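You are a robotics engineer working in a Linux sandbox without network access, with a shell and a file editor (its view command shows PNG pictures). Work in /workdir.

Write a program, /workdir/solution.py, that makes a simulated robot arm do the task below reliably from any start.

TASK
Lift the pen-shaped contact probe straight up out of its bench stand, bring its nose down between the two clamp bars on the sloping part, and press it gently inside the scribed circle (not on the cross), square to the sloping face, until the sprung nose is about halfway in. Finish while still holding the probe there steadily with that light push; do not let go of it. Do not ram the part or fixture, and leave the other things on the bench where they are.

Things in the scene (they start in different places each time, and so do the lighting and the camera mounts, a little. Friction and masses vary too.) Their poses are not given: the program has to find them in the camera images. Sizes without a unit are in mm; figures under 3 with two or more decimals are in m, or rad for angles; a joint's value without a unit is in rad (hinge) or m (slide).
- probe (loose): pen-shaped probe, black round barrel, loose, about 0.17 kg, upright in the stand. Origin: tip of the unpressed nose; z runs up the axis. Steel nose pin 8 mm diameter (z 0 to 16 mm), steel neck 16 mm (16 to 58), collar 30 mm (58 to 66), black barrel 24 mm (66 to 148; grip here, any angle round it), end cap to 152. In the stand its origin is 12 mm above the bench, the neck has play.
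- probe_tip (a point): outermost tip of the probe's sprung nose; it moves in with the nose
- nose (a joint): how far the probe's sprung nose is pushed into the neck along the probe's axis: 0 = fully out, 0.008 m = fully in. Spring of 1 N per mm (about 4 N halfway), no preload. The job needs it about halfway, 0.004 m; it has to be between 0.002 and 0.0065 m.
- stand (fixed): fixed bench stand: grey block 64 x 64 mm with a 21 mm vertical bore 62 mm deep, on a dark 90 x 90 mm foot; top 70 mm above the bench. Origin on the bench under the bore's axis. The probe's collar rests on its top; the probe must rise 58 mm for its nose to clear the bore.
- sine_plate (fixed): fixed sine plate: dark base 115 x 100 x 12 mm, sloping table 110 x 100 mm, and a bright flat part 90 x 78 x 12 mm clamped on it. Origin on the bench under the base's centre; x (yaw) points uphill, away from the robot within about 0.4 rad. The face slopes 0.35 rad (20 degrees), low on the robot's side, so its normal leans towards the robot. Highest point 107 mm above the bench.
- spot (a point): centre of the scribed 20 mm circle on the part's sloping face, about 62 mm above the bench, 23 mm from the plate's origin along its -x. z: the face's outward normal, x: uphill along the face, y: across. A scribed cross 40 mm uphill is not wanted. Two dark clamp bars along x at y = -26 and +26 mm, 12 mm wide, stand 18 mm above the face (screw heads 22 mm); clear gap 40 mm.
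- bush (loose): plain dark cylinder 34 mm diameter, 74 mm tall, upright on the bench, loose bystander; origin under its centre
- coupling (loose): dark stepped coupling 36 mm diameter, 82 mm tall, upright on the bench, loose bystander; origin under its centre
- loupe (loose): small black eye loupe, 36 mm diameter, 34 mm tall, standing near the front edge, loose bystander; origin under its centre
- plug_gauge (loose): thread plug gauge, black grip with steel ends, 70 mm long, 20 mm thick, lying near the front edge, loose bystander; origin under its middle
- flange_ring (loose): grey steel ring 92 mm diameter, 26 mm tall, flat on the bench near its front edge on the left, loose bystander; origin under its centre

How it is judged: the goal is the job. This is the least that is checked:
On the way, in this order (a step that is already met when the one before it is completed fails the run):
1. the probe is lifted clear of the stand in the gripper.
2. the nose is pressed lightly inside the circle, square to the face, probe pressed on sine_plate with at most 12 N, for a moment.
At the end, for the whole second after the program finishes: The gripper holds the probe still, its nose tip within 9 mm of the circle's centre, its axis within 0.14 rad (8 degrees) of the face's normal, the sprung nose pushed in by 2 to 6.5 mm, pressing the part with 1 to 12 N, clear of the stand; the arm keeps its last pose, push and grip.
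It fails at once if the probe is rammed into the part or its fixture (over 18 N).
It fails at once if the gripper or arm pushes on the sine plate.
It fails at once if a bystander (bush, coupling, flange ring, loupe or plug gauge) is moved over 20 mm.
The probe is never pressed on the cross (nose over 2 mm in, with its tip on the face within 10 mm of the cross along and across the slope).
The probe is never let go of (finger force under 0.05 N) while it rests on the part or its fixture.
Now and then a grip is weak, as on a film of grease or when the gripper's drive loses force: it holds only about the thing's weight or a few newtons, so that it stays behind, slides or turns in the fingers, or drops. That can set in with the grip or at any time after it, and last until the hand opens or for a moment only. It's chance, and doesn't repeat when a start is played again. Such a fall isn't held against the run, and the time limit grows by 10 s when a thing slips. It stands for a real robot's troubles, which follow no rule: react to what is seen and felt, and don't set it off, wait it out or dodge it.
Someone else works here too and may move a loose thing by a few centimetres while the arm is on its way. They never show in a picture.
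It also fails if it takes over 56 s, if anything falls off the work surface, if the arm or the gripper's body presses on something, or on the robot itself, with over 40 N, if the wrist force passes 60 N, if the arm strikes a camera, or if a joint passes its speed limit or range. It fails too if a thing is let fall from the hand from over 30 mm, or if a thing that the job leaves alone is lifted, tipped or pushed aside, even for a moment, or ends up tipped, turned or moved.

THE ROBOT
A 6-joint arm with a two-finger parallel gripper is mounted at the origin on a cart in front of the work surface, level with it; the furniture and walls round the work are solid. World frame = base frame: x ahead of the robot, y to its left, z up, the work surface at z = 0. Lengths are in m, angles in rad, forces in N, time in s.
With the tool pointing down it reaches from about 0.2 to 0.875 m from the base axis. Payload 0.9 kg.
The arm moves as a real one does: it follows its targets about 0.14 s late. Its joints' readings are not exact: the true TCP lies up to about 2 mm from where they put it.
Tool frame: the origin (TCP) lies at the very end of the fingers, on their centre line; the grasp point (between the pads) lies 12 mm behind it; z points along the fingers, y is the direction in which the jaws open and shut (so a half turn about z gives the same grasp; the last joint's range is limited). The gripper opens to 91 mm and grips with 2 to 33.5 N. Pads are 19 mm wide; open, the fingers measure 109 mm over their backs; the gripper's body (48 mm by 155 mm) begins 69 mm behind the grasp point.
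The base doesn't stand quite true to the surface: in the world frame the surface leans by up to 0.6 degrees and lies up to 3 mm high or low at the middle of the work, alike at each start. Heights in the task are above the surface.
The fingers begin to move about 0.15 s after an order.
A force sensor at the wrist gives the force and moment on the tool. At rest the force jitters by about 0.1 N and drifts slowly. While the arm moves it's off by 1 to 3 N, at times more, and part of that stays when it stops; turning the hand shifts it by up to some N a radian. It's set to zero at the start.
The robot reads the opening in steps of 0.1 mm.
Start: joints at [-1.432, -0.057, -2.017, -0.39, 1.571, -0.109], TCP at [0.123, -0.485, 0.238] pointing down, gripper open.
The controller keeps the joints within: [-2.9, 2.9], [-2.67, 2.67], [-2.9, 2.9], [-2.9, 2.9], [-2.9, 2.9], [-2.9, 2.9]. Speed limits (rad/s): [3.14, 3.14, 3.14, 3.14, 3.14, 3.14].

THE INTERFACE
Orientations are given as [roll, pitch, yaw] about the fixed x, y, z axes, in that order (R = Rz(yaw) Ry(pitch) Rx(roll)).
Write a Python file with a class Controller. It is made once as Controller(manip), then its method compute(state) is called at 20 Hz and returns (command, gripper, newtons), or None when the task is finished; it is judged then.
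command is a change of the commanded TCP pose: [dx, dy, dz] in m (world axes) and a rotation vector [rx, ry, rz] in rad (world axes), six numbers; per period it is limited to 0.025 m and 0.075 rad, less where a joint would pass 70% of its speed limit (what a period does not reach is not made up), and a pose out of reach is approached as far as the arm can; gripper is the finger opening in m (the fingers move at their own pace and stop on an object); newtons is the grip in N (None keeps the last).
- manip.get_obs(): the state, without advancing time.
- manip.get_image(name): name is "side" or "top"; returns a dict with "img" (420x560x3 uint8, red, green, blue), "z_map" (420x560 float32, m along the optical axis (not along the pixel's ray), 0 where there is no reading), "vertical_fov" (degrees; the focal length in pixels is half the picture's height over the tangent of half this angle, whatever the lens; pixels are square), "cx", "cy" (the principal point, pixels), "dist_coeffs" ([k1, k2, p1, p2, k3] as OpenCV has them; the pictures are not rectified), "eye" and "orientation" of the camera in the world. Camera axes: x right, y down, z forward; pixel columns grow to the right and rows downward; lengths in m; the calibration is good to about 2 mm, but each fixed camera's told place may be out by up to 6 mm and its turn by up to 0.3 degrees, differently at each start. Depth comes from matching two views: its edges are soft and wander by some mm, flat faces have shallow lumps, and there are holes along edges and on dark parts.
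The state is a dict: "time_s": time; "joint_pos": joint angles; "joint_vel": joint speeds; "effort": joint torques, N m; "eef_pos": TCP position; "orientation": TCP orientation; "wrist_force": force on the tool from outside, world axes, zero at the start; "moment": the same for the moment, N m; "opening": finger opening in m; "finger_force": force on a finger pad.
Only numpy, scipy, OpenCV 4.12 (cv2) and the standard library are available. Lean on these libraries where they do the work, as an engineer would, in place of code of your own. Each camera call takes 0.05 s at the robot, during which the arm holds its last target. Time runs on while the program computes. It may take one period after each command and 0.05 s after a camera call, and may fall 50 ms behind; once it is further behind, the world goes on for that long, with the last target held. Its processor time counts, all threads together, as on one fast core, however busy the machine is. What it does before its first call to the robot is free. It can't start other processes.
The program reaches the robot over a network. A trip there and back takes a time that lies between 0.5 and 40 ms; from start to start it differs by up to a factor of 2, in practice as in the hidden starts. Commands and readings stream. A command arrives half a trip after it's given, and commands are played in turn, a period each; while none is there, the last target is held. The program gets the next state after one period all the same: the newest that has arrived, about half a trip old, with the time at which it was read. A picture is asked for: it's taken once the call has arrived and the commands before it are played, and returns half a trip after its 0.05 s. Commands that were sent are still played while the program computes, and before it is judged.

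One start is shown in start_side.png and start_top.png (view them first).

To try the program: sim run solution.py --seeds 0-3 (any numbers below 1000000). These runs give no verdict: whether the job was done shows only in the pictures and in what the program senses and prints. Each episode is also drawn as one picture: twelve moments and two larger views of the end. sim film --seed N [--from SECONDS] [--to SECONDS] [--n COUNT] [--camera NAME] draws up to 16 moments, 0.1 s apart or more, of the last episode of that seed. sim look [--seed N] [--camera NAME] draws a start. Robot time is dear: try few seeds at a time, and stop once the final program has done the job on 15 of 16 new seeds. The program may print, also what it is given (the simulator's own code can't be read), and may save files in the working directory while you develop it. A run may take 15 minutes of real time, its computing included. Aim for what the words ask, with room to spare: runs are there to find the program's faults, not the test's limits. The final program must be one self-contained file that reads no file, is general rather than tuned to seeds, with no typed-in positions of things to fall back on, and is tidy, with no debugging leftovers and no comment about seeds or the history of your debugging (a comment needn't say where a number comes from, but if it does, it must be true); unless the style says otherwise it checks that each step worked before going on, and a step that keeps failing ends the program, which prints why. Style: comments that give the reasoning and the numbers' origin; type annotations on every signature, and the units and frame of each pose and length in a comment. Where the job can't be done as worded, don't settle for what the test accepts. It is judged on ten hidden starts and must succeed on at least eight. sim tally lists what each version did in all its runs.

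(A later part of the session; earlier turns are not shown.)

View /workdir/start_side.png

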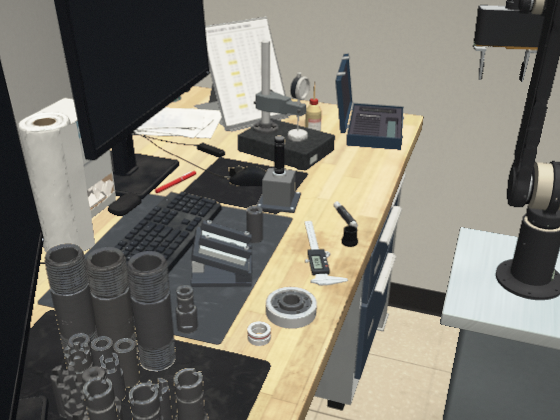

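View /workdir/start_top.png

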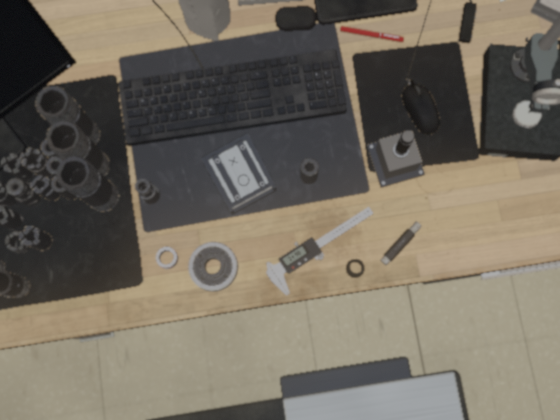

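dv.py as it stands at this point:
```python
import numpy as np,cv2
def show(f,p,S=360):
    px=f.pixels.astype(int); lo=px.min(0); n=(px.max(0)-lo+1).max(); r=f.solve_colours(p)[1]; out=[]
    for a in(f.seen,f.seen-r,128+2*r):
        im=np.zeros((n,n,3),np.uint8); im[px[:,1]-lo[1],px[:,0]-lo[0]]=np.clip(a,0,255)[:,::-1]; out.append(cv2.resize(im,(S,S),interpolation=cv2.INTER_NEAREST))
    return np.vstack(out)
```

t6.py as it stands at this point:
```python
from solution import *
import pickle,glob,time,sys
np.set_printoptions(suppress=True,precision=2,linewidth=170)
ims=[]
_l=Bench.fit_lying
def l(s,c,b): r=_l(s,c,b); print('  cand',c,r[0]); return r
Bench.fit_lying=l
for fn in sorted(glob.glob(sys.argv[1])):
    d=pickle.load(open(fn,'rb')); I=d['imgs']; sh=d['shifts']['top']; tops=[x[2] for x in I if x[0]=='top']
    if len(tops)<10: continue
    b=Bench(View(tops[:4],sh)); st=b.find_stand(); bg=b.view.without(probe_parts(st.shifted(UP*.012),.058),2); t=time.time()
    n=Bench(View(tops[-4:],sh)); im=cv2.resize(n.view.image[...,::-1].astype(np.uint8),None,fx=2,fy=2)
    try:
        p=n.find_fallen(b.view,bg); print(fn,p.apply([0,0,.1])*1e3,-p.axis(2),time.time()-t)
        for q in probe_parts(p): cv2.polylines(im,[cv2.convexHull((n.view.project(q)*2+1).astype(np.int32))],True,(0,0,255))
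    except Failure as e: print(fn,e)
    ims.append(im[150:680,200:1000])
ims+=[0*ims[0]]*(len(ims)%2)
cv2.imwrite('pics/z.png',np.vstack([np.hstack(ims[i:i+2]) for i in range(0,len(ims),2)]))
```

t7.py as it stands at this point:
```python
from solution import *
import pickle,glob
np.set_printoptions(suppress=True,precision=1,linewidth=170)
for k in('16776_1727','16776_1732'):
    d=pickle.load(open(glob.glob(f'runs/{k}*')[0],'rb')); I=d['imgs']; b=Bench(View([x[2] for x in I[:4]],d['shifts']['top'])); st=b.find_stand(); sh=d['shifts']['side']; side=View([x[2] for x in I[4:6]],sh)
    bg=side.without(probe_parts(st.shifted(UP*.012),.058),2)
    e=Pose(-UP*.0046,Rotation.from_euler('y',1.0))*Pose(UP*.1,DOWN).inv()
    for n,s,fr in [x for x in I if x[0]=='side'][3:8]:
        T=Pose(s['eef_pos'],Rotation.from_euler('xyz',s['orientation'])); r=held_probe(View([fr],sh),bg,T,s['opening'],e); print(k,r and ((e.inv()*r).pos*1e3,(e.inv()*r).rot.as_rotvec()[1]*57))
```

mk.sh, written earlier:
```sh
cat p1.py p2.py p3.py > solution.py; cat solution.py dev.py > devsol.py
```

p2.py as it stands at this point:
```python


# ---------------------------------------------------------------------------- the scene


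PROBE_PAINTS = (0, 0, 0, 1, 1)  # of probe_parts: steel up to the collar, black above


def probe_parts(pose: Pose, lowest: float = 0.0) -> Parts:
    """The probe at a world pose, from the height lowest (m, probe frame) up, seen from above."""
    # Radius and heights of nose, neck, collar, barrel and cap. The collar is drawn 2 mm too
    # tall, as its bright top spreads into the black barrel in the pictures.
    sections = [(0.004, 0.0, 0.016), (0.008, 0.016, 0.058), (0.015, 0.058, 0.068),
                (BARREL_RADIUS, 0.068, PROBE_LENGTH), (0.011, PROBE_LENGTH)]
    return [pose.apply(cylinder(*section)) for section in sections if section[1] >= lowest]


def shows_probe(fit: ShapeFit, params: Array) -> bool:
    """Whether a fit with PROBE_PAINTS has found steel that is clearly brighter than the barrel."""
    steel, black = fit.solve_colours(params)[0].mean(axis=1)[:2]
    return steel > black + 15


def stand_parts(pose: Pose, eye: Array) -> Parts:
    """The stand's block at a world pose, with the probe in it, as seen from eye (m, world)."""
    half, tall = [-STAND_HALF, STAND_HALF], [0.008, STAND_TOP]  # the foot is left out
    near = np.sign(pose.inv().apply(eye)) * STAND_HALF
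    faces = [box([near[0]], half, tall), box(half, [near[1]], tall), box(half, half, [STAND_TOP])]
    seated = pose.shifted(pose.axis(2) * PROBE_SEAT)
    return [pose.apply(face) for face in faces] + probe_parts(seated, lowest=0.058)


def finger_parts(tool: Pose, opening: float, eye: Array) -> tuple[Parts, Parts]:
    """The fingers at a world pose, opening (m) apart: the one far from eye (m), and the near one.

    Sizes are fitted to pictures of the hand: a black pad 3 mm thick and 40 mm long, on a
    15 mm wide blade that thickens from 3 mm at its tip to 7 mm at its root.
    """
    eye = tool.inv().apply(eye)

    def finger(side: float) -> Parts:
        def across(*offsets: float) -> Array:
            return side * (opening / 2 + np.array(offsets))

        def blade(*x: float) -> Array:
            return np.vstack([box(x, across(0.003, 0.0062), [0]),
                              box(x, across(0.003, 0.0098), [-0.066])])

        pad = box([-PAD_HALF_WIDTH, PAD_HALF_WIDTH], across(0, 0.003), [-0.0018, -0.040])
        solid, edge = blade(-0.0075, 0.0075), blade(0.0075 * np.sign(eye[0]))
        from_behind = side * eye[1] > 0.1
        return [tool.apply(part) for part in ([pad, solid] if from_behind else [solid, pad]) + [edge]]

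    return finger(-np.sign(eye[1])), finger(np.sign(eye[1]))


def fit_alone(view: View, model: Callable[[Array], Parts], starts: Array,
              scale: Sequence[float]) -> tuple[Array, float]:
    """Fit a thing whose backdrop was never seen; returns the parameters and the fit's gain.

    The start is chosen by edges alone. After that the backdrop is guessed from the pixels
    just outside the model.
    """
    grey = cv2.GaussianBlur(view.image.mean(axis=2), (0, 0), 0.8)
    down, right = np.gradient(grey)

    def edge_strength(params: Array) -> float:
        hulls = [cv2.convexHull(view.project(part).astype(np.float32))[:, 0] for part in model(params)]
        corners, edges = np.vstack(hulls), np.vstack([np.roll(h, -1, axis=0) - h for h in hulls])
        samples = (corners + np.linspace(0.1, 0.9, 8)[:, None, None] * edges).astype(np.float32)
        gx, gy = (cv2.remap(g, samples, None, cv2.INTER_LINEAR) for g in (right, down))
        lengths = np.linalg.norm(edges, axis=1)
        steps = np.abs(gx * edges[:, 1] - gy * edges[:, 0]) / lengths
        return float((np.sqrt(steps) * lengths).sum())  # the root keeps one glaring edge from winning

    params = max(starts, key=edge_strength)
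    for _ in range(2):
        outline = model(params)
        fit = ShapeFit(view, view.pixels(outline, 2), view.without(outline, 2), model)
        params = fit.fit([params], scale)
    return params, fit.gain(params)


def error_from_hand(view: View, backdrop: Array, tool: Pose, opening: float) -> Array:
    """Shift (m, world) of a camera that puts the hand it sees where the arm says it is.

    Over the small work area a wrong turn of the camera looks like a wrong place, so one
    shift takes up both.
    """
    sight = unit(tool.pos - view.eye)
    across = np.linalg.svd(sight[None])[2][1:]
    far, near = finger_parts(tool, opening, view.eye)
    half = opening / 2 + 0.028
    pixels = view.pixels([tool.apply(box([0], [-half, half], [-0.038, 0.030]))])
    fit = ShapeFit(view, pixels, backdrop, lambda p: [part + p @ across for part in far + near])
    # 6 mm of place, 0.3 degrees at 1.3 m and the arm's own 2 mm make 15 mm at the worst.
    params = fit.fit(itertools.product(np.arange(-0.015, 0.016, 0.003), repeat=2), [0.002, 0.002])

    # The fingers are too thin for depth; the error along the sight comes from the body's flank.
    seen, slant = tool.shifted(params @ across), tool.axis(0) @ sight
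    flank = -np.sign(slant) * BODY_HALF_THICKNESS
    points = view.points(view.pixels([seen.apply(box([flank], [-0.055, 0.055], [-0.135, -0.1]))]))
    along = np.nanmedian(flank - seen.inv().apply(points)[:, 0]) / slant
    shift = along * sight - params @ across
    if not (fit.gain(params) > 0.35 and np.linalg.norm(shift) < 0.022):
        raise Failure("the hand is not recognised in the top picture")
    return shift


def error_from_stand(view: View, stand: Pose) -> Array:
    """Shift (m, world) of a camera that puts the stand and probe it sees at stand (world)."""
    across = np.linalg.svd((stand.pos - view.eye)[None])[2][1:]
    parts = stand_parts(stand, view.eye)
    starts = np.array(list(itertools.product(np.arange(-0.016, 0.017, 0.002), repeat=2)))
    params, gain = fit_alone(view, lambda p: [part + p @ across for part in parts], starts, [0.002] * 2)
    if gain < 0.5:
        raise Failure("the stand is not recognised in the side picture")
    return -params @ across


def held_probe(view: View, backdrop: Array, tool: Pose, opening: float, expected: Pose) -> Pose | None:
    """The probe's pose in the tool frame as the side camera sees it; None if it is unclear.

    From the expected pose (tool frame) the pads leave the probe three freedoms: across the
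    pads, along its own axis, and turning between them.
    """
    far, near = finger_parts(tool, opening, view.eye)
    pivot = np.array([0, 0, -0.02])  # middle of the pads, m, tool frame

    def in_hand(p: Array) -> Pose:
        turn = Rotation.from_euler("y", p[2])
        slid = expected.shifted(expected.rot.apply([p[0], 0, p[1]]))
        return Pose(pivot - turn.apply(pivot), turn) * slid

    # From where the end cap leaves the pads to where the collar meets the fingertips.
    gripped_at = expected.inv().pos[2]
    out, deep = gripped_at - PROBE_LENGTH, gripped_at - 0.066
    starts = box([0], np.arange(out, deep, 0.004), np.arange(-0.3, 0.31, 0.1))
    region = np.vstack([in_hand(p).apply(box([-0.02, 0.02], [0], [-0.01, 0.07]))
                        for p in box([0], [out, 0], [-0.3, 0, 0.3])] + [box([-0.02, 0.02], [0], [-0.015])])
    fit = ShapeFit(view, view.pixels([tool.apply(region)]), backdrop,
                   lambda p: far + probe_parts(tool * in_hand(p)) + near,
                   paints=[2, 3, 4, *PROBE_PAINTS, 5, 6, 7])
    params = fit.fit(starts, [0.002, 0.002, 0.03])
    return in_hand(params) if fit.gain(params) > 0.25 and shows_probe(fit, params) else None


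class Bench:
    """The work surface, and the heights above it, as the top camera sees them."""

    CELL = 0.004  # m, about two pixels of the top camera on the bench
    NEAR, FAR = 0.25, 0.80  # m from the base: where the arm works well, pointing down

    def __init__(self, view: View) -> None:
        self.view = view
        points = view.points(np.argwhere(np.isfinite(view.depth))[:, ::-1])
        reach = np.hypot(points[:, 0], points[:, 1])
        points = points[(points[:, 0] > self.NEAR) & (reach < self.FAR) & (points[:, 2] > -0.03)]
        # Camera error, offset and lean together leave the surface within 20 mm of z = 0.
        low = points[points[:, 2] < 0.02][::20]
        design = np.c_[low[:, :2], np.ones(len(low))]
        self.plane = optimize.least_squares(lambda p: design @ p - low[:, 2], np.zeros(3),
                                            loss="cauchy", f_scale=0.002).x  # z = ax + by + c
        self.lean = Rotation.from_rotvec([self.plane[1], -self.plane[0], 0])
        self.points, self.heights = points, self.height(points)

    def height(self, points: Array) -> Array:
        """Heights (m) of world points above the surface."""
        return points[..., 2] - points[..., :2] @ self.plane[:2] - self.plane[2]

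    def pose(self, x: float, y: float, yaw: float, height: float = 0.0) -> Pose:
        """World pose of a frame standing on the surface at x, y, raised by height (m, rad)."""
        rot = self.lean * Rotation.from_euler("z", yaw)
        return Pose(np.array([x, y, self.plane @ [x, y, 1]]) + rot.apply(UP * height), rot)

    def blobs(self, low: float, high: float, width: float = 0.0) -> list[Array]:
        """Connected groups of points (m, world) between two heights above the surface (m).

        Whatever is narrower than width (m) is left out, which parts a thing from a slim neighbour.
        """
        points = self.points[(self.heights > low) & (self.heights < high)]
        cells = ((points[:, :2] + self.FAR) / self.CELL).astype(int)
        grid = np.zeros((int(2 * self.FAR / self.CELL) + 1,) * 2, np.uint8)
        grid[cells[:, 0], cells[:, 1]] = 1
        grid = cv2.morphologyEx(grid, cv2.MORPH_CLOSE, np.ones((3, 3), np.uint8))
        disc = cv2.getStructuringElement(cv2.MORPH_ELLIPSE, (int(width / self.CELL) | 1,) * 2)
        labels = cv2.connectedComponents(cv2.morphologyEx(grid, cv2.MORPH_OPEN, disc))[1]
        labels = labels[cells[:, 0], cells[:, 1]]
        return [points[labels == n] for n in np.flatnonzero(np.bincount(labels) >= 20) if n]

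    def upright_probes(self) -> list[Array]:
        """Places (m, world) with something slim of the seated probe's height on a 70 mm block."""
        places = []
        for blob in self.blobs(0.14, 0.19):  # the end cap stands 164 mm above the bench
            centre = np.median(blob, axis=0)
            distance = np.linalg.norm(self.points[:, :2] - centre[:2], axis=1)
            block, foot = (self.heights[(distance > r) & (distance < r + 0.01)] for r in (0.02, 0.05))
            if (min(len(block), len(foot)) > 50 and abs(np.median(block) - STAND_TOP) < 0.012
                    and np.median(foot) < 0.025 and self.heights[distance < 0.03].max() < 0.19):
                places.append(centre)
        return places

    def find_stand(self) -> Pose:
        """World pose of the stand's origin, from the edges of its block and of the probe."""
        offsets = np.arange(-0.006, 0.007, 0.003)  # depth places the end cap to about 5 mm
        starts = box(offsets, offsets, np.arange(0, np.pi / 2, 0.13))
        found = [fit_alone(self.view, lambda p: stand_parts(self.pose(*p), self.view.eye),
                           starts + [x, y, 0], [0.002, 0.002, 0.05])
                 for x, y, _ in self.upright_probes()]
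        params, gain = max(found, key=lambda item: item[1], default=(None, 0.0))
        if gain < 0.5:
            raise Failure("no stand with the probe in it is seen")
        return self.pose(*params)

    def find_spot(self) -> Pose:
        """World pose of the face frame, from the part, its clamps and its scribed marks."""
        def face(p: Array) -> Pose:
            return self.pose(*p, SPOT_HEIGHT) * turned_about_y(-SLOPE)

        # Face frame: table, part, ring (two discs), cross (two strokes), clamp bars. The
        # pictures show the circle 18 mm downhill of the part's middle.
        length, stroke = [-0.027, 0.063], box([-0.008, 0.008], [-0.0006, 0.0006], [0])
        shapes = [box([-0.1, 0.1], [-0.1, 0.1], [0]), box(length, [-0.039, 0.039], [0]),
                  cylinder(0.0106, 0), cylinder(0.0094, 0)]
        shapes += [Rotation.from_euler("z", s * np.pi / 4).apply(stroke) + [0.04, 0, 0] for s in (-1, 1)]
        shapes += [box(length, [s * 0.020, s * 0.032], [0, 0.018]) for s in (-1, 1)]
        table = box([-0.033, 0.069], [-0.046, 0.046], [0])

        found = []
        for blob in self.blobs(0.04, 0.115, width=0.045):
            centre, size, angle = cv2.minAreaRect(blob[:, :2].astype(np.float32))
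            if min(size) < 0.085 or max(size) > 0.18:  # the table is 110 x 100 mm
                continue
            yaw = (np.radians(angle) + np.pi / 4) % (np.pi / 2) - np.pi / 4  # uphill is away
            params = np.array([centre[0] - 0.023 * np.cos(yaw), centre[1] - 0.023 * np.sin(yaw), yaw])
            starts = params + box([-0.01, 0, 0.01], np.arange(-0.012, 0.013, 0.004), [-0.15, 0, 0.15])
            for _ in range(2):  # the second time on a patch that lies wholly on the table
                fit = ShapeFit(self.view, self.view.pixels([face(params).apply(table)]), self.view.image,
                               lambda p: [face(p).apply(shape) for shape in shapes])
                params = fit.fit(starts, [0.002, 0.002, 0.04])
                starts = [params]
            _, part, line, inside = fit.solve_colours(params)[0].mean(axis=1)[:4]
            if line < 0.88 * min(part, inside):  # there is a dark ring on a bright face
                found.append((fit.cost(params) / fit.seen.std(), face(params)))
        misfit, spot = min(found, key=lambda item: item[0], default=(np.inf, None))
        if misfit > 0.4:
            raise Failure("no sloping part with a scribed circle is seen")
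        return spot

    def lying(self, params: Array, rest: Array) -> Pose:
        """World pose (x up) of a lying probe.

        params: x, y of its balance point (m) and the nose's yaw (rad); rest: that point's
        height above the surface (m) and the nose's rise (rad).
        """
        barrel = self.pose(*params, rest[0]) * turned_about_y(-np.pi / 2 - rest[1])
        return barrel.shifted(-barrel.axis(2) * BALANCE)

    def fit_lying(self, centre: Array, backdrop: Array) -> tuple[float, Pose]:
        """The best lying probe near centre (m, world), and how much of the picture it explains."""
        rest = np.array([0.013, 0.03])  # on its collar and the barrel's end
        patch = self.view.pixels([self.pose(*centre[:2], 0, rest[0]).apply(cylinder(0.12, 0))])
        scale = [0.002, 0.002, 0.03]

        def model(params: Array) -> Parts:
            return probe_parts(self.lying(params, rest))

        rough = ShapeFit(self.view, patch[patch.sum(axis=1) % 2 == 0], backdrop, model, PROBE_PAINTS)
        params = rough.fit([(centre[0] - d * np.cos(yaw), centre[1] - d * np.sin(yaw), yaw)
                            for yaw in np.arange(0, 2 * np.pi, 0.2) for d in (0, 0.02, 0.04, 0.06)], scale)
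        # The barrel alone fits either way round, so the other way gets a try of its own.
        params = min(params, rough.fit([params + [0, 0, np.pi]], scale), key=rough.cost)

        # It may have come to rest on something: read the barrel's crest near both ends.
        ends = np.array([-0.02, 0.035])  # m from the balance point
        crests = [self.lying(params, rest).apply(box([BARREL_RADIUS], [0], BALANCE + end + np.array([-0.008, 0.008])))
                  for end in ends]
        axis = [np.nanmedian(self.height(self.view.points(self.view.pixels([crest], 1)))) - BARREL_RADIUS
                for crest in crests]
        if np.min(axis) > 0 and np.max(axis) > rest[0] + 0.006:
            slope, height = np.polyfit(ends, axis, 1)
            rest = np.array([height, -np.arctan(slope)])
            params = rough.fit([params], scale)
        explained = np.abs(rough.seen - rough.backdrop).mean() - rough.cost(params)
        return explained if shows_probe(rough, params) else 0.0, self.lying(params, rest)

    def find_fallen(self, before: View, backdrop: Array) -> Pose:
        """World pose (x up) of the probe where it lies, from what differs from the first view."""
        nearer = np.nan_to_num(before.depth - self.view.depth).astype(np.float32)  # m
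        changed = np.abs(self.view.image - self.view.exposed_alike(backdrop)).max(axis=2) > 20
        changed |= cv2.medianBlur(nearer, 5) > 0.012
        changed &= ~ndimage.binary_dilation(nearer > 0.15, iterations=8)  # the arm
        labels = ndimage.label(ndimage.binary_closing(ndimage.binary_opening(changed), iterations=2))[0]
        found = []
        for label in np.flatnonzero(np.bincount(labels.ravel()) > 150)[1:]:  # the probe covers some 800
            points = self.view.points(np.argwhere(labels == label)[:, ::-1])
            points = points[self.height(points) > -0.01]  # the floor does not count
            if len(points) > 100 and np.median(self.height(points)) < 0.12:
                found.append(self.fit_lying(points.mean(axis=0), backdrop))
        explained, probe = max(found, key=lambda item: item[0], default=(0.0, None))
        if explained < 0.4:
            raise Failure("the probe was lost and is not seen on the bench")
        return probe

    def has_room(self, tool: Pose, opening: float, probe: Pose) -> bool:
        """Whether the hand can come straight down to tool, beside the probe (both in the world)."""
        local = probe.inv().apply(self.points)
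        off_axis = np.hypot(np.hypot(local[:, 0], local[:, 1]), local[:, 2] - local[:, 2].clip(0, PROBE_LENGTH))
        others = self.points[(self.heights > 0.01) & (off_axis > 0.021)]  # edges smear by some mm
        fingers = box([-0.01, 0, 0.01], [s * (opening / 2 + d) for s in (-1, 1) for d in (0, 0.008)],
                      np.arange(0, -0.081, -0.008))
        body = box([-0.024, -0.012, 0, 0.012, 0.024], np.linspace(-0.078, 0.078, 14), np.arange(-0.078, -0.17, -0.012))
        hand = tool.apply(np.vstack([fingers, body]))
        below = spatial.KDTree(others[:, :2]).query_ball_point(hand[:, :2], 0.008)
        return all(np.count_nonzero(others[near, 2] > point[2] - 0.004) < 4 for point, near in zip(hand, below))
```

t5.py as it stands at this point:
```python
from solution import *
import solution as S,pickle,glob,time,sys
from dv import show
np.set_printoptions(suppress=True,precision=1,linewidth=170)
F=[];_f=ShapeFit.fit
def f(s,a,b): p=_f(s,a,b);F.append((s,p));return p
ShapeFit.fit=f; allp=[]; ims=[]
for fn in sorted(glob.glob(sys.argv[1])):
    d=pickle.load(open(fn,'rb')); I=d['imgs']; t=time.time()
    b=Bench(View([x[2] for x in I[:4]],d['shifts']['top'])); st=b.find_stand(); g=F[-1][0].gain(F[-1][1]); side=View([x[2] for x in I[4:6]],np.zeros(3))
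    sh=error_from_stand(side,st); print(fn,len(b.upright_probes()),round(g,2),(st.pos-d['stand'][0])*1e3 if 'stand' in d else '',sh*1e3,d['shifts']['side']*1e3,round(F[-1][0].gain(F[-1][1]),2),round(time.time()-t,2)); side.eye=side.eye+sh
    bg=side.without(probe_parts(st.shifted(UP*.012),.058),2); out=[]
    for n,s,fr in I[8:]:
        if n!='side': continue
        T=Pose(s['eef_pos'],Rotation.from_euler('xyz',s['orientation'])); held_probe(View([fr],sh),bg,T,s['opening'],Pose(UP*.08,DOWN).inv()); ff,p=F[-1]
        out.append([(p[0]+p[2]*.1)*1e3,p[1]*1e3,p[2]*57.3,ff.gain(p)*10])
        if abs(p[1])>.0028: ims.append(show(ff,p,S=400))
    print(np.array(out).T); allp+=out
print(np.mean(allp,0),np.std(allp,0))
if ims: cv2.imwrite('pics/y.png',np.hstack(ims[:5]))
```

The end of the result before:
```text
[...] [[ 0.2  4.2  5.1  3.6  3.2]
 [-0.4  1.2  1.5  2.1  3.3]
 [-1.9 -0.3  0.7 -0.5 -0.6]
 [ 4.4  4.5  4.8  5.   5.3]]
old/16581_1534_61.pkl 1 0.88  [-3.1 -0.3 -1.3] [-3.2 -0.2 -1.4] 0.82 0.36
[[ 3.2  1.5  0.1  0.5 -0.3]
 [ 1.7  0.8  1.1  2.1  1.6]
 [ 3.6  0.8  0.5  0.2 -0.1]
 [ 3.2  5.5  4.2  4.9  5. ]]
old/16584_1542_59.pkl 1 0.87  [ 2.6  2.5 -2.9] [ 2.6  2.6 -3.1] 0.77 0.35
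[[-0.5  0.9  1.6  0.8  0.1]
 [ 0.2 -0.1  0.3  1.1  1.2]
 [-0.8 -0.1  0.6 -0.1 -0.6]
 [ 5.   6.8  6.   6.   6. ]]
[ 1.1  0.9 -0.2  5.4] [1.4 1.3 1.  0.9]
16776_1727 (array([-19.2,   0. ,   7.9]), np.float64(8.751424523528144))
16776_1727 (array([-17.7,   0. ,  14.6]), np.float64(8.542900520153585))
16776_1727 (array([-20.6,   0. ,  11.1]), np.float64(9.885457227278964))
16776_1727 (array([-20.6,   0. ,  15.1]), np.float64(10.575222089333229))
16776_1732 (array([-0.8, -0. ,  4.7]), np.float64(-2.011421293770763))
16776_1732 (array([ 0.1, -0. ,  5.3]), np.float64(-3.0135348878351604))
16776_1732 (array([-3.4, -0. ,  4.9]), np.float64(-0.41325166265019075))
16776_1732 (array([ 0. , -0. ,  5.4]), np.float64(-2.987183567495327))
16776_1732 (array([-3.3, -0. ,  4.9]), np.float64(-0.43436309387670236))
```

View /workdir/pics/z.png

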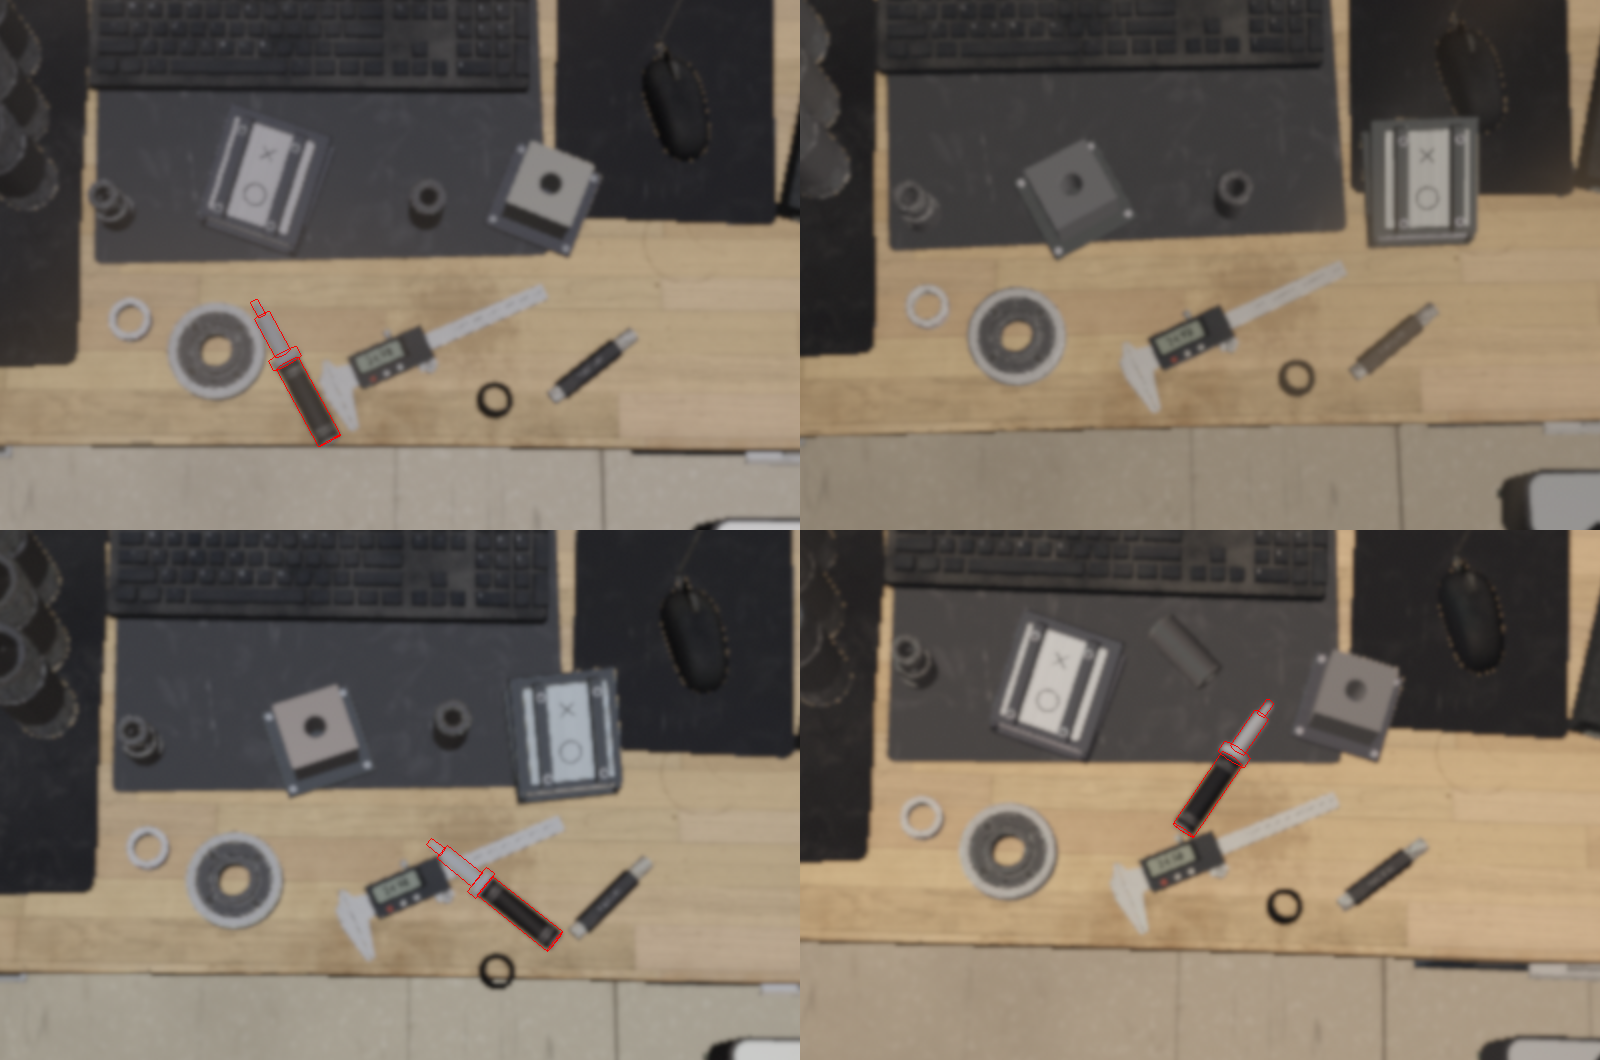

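```bash
cd /workdir; python3 - <<'E'
s=open('p2.py').read()
a=s.index("    # Radius and heights of nose"); b=s.index("    return [pose.apply(cylinder(*section))")
s=s[:a]+'''    # Radius and heights of nose, neck, collar, the collar's top, barrel and end cap.
    sections = [(0.004, 0.0, 0.016), (0.008, 0.016, 0.058), (0.015, 0.058, 0.066),
                (0.015, 0.066), (BARREL_RADIUS, 0.066, PROBE_LENGTH), (0.011, PROBE_LENGTH)]
'''+s[b:]
s=s.replace("PROBE_PAINTS = (0, 0, 0, 1, 1)  # of probe_parts: steel up to the collar, black above","PROBE_PAINTS = (0, 0, 0, 2, 1, 1)  # of probe_parts: steel, black, and the collar's brighter top").replace("[2, 3, 4, *PROBE_PAINTS, 5, 6, 7]","[3, 4, 5, *PROBE_PAINTS, 6, 7, 8]")
open('p2.py','w').write(s)
s=open('t7.py').read()
s=s.replace("for k in(","from dv import show\nims=[];_f=ShapeFit.fit\ndef f(s,a,b): p=_f(s,a,b);F.append((s,p));return p\nShapeFit.fit=f;F=[]\nfor k in(")+"        ims.append(show(*F[-1],S=380))\ncv2.imwrite('pics/z.png',np.hstack(ims[:5]))\n"
open('t7.py','w').write(s)
E
sh mk.sh; python3 t6.py 'runs/*'; python3 t5.py 'old/*' | grep -v old; python3 t7.py
```

View /workdir/pics/z.png

```text
  cand [0.38 0.18 0.02] 3.344583
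runs/16776_1727_60.pkl [368.98 171.38  13.06] [0.87 0.49 0.04] 0.5758028030395508
runs/16776_1728_95.pkl the probe was lost and is not seen on the bench
  cand [ 0.38 -0.02  0.02] 3.3901286
runs/16776_1730_97.pkl [386.05 -12.74  17.18] [0.61 0.79 0.03] 0.40184998512268066
  cand [0.61 0.09 0.03] 0.0
  cand [0.49 0.05 0.02] 5.475774
runs/16776_1732_40.pkl [477.76  60.3   15.77] [ 0.84 -0.54  0.04] 0.6759092807769775
[[ 1.   1.5  1.8  2.4 -0. ]
 [ 0.5  2.6  2.8  2.9  2.7]
 [ 0.9  1.4  1.4  1.9  0. ]
 [ 5.5  6.7  7.   6.3  6.1]]
[[-0.2  1.   1.5  1.3  0.5]
 [-0.3 -0.8 -1.2 -0.7 -0.7]
 [-0.4 -1.  -0.4 -0.6 -1.3]
 [ 4.4  7.2  6.1  5.5  6.3]]
[[-1.4 -1.4  0.3  0.1 -0.2 -1. ]
 [-4.1  0.1 -0.1 -0.1  0.5  0.7]
 [-1.3 -1.3 -1.2 -1.1 -1.2 -1.7]
 [ 4.7  4.8  6.4  6.   6.4  7. ]]
[[ 0.1  2.   1.8  1.4  2.   1.4  1.7  1.5  1.3]
 [ 0.1  1.4  1.4  1.6  1.5  1.6  1.5  1.7  1.7]
 [-0.7  0.  -0.1 -0.5 -0.1 -0.5 -0.3 -0.3 -0.5]
 [ 4.7  7.   6.7  6.9  6.7  6.9  6.7  6.9  7. ]]
[[-1.   0.6  0.6  0.9  0.7]
 [-0.7 -1.1 -0.8 -0.9 -1.1]
 [-0.6 -0.9 -0.5 -0.4 -0.5]
 [ 5.2  6.9  7.   6.6  6.6]]
[[ 0.3  4.3  5.   3.6  3.2]
 [-0.7 -0.5 -0.1  0.1  0.5]
 [-1.5  0.1  0.9 -0.3 -0.4]
 [ 4.9  6.2  6.5  6.4  6.5]]
[[ 2.1 -0.  -0.1  0.3 -0.5]
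 [ 0.8  0.1  0.4  0.4  0.4]
 [ 2.3  0.1 -0.2  0.  -0.3]
 [ 4.   6.6  5.7  5.9  6.3]]
[[-0.5  0.7  1.3  0.8 -0.1]
 [ 0.3 -0.2  0.   0.6  0.7]
 [-0.6 -0.1  0.4  0.  -0.6]
 [ 5.3  7.2  6.8  6.5  6.6]]
[ 0.9  0.3 -0.3  6.2] [1.4 1.3 0.8 0.8]
16776_1727 (array([-19.9,   0. ,   8. ]), np.float64(9.150573076890225))
16776_1727 (array([-19.8,   0. ,   8.5]), np.float64(9.190341098694192))
16776_1727 (array([-21. ,   0. ,   9.3]), np.float64(9.795374267053198))
16776_1727 (array([-21.3,   0. ,   9.1]), np.float64(10.144348317047777))
16776_1732 (array([-1.1, -0. ,  5.2]), np.float64(-1.892603133466932))
16776_1732 (array([-0.1, -0. ,  5.7]), np.float64(-2.9043489316597344))
16776_1732 (array([-3.6, -0. ,  5.5]), np.float64(-0.3326186840809805))
16776_1732 (array([-0.1, -0. ,  5.9]), np.float64(-2.8521791467286297))
16776_1732 (array([-3.6, -0. ,  5.5]), np.float64(-0.3342501559748868))
```

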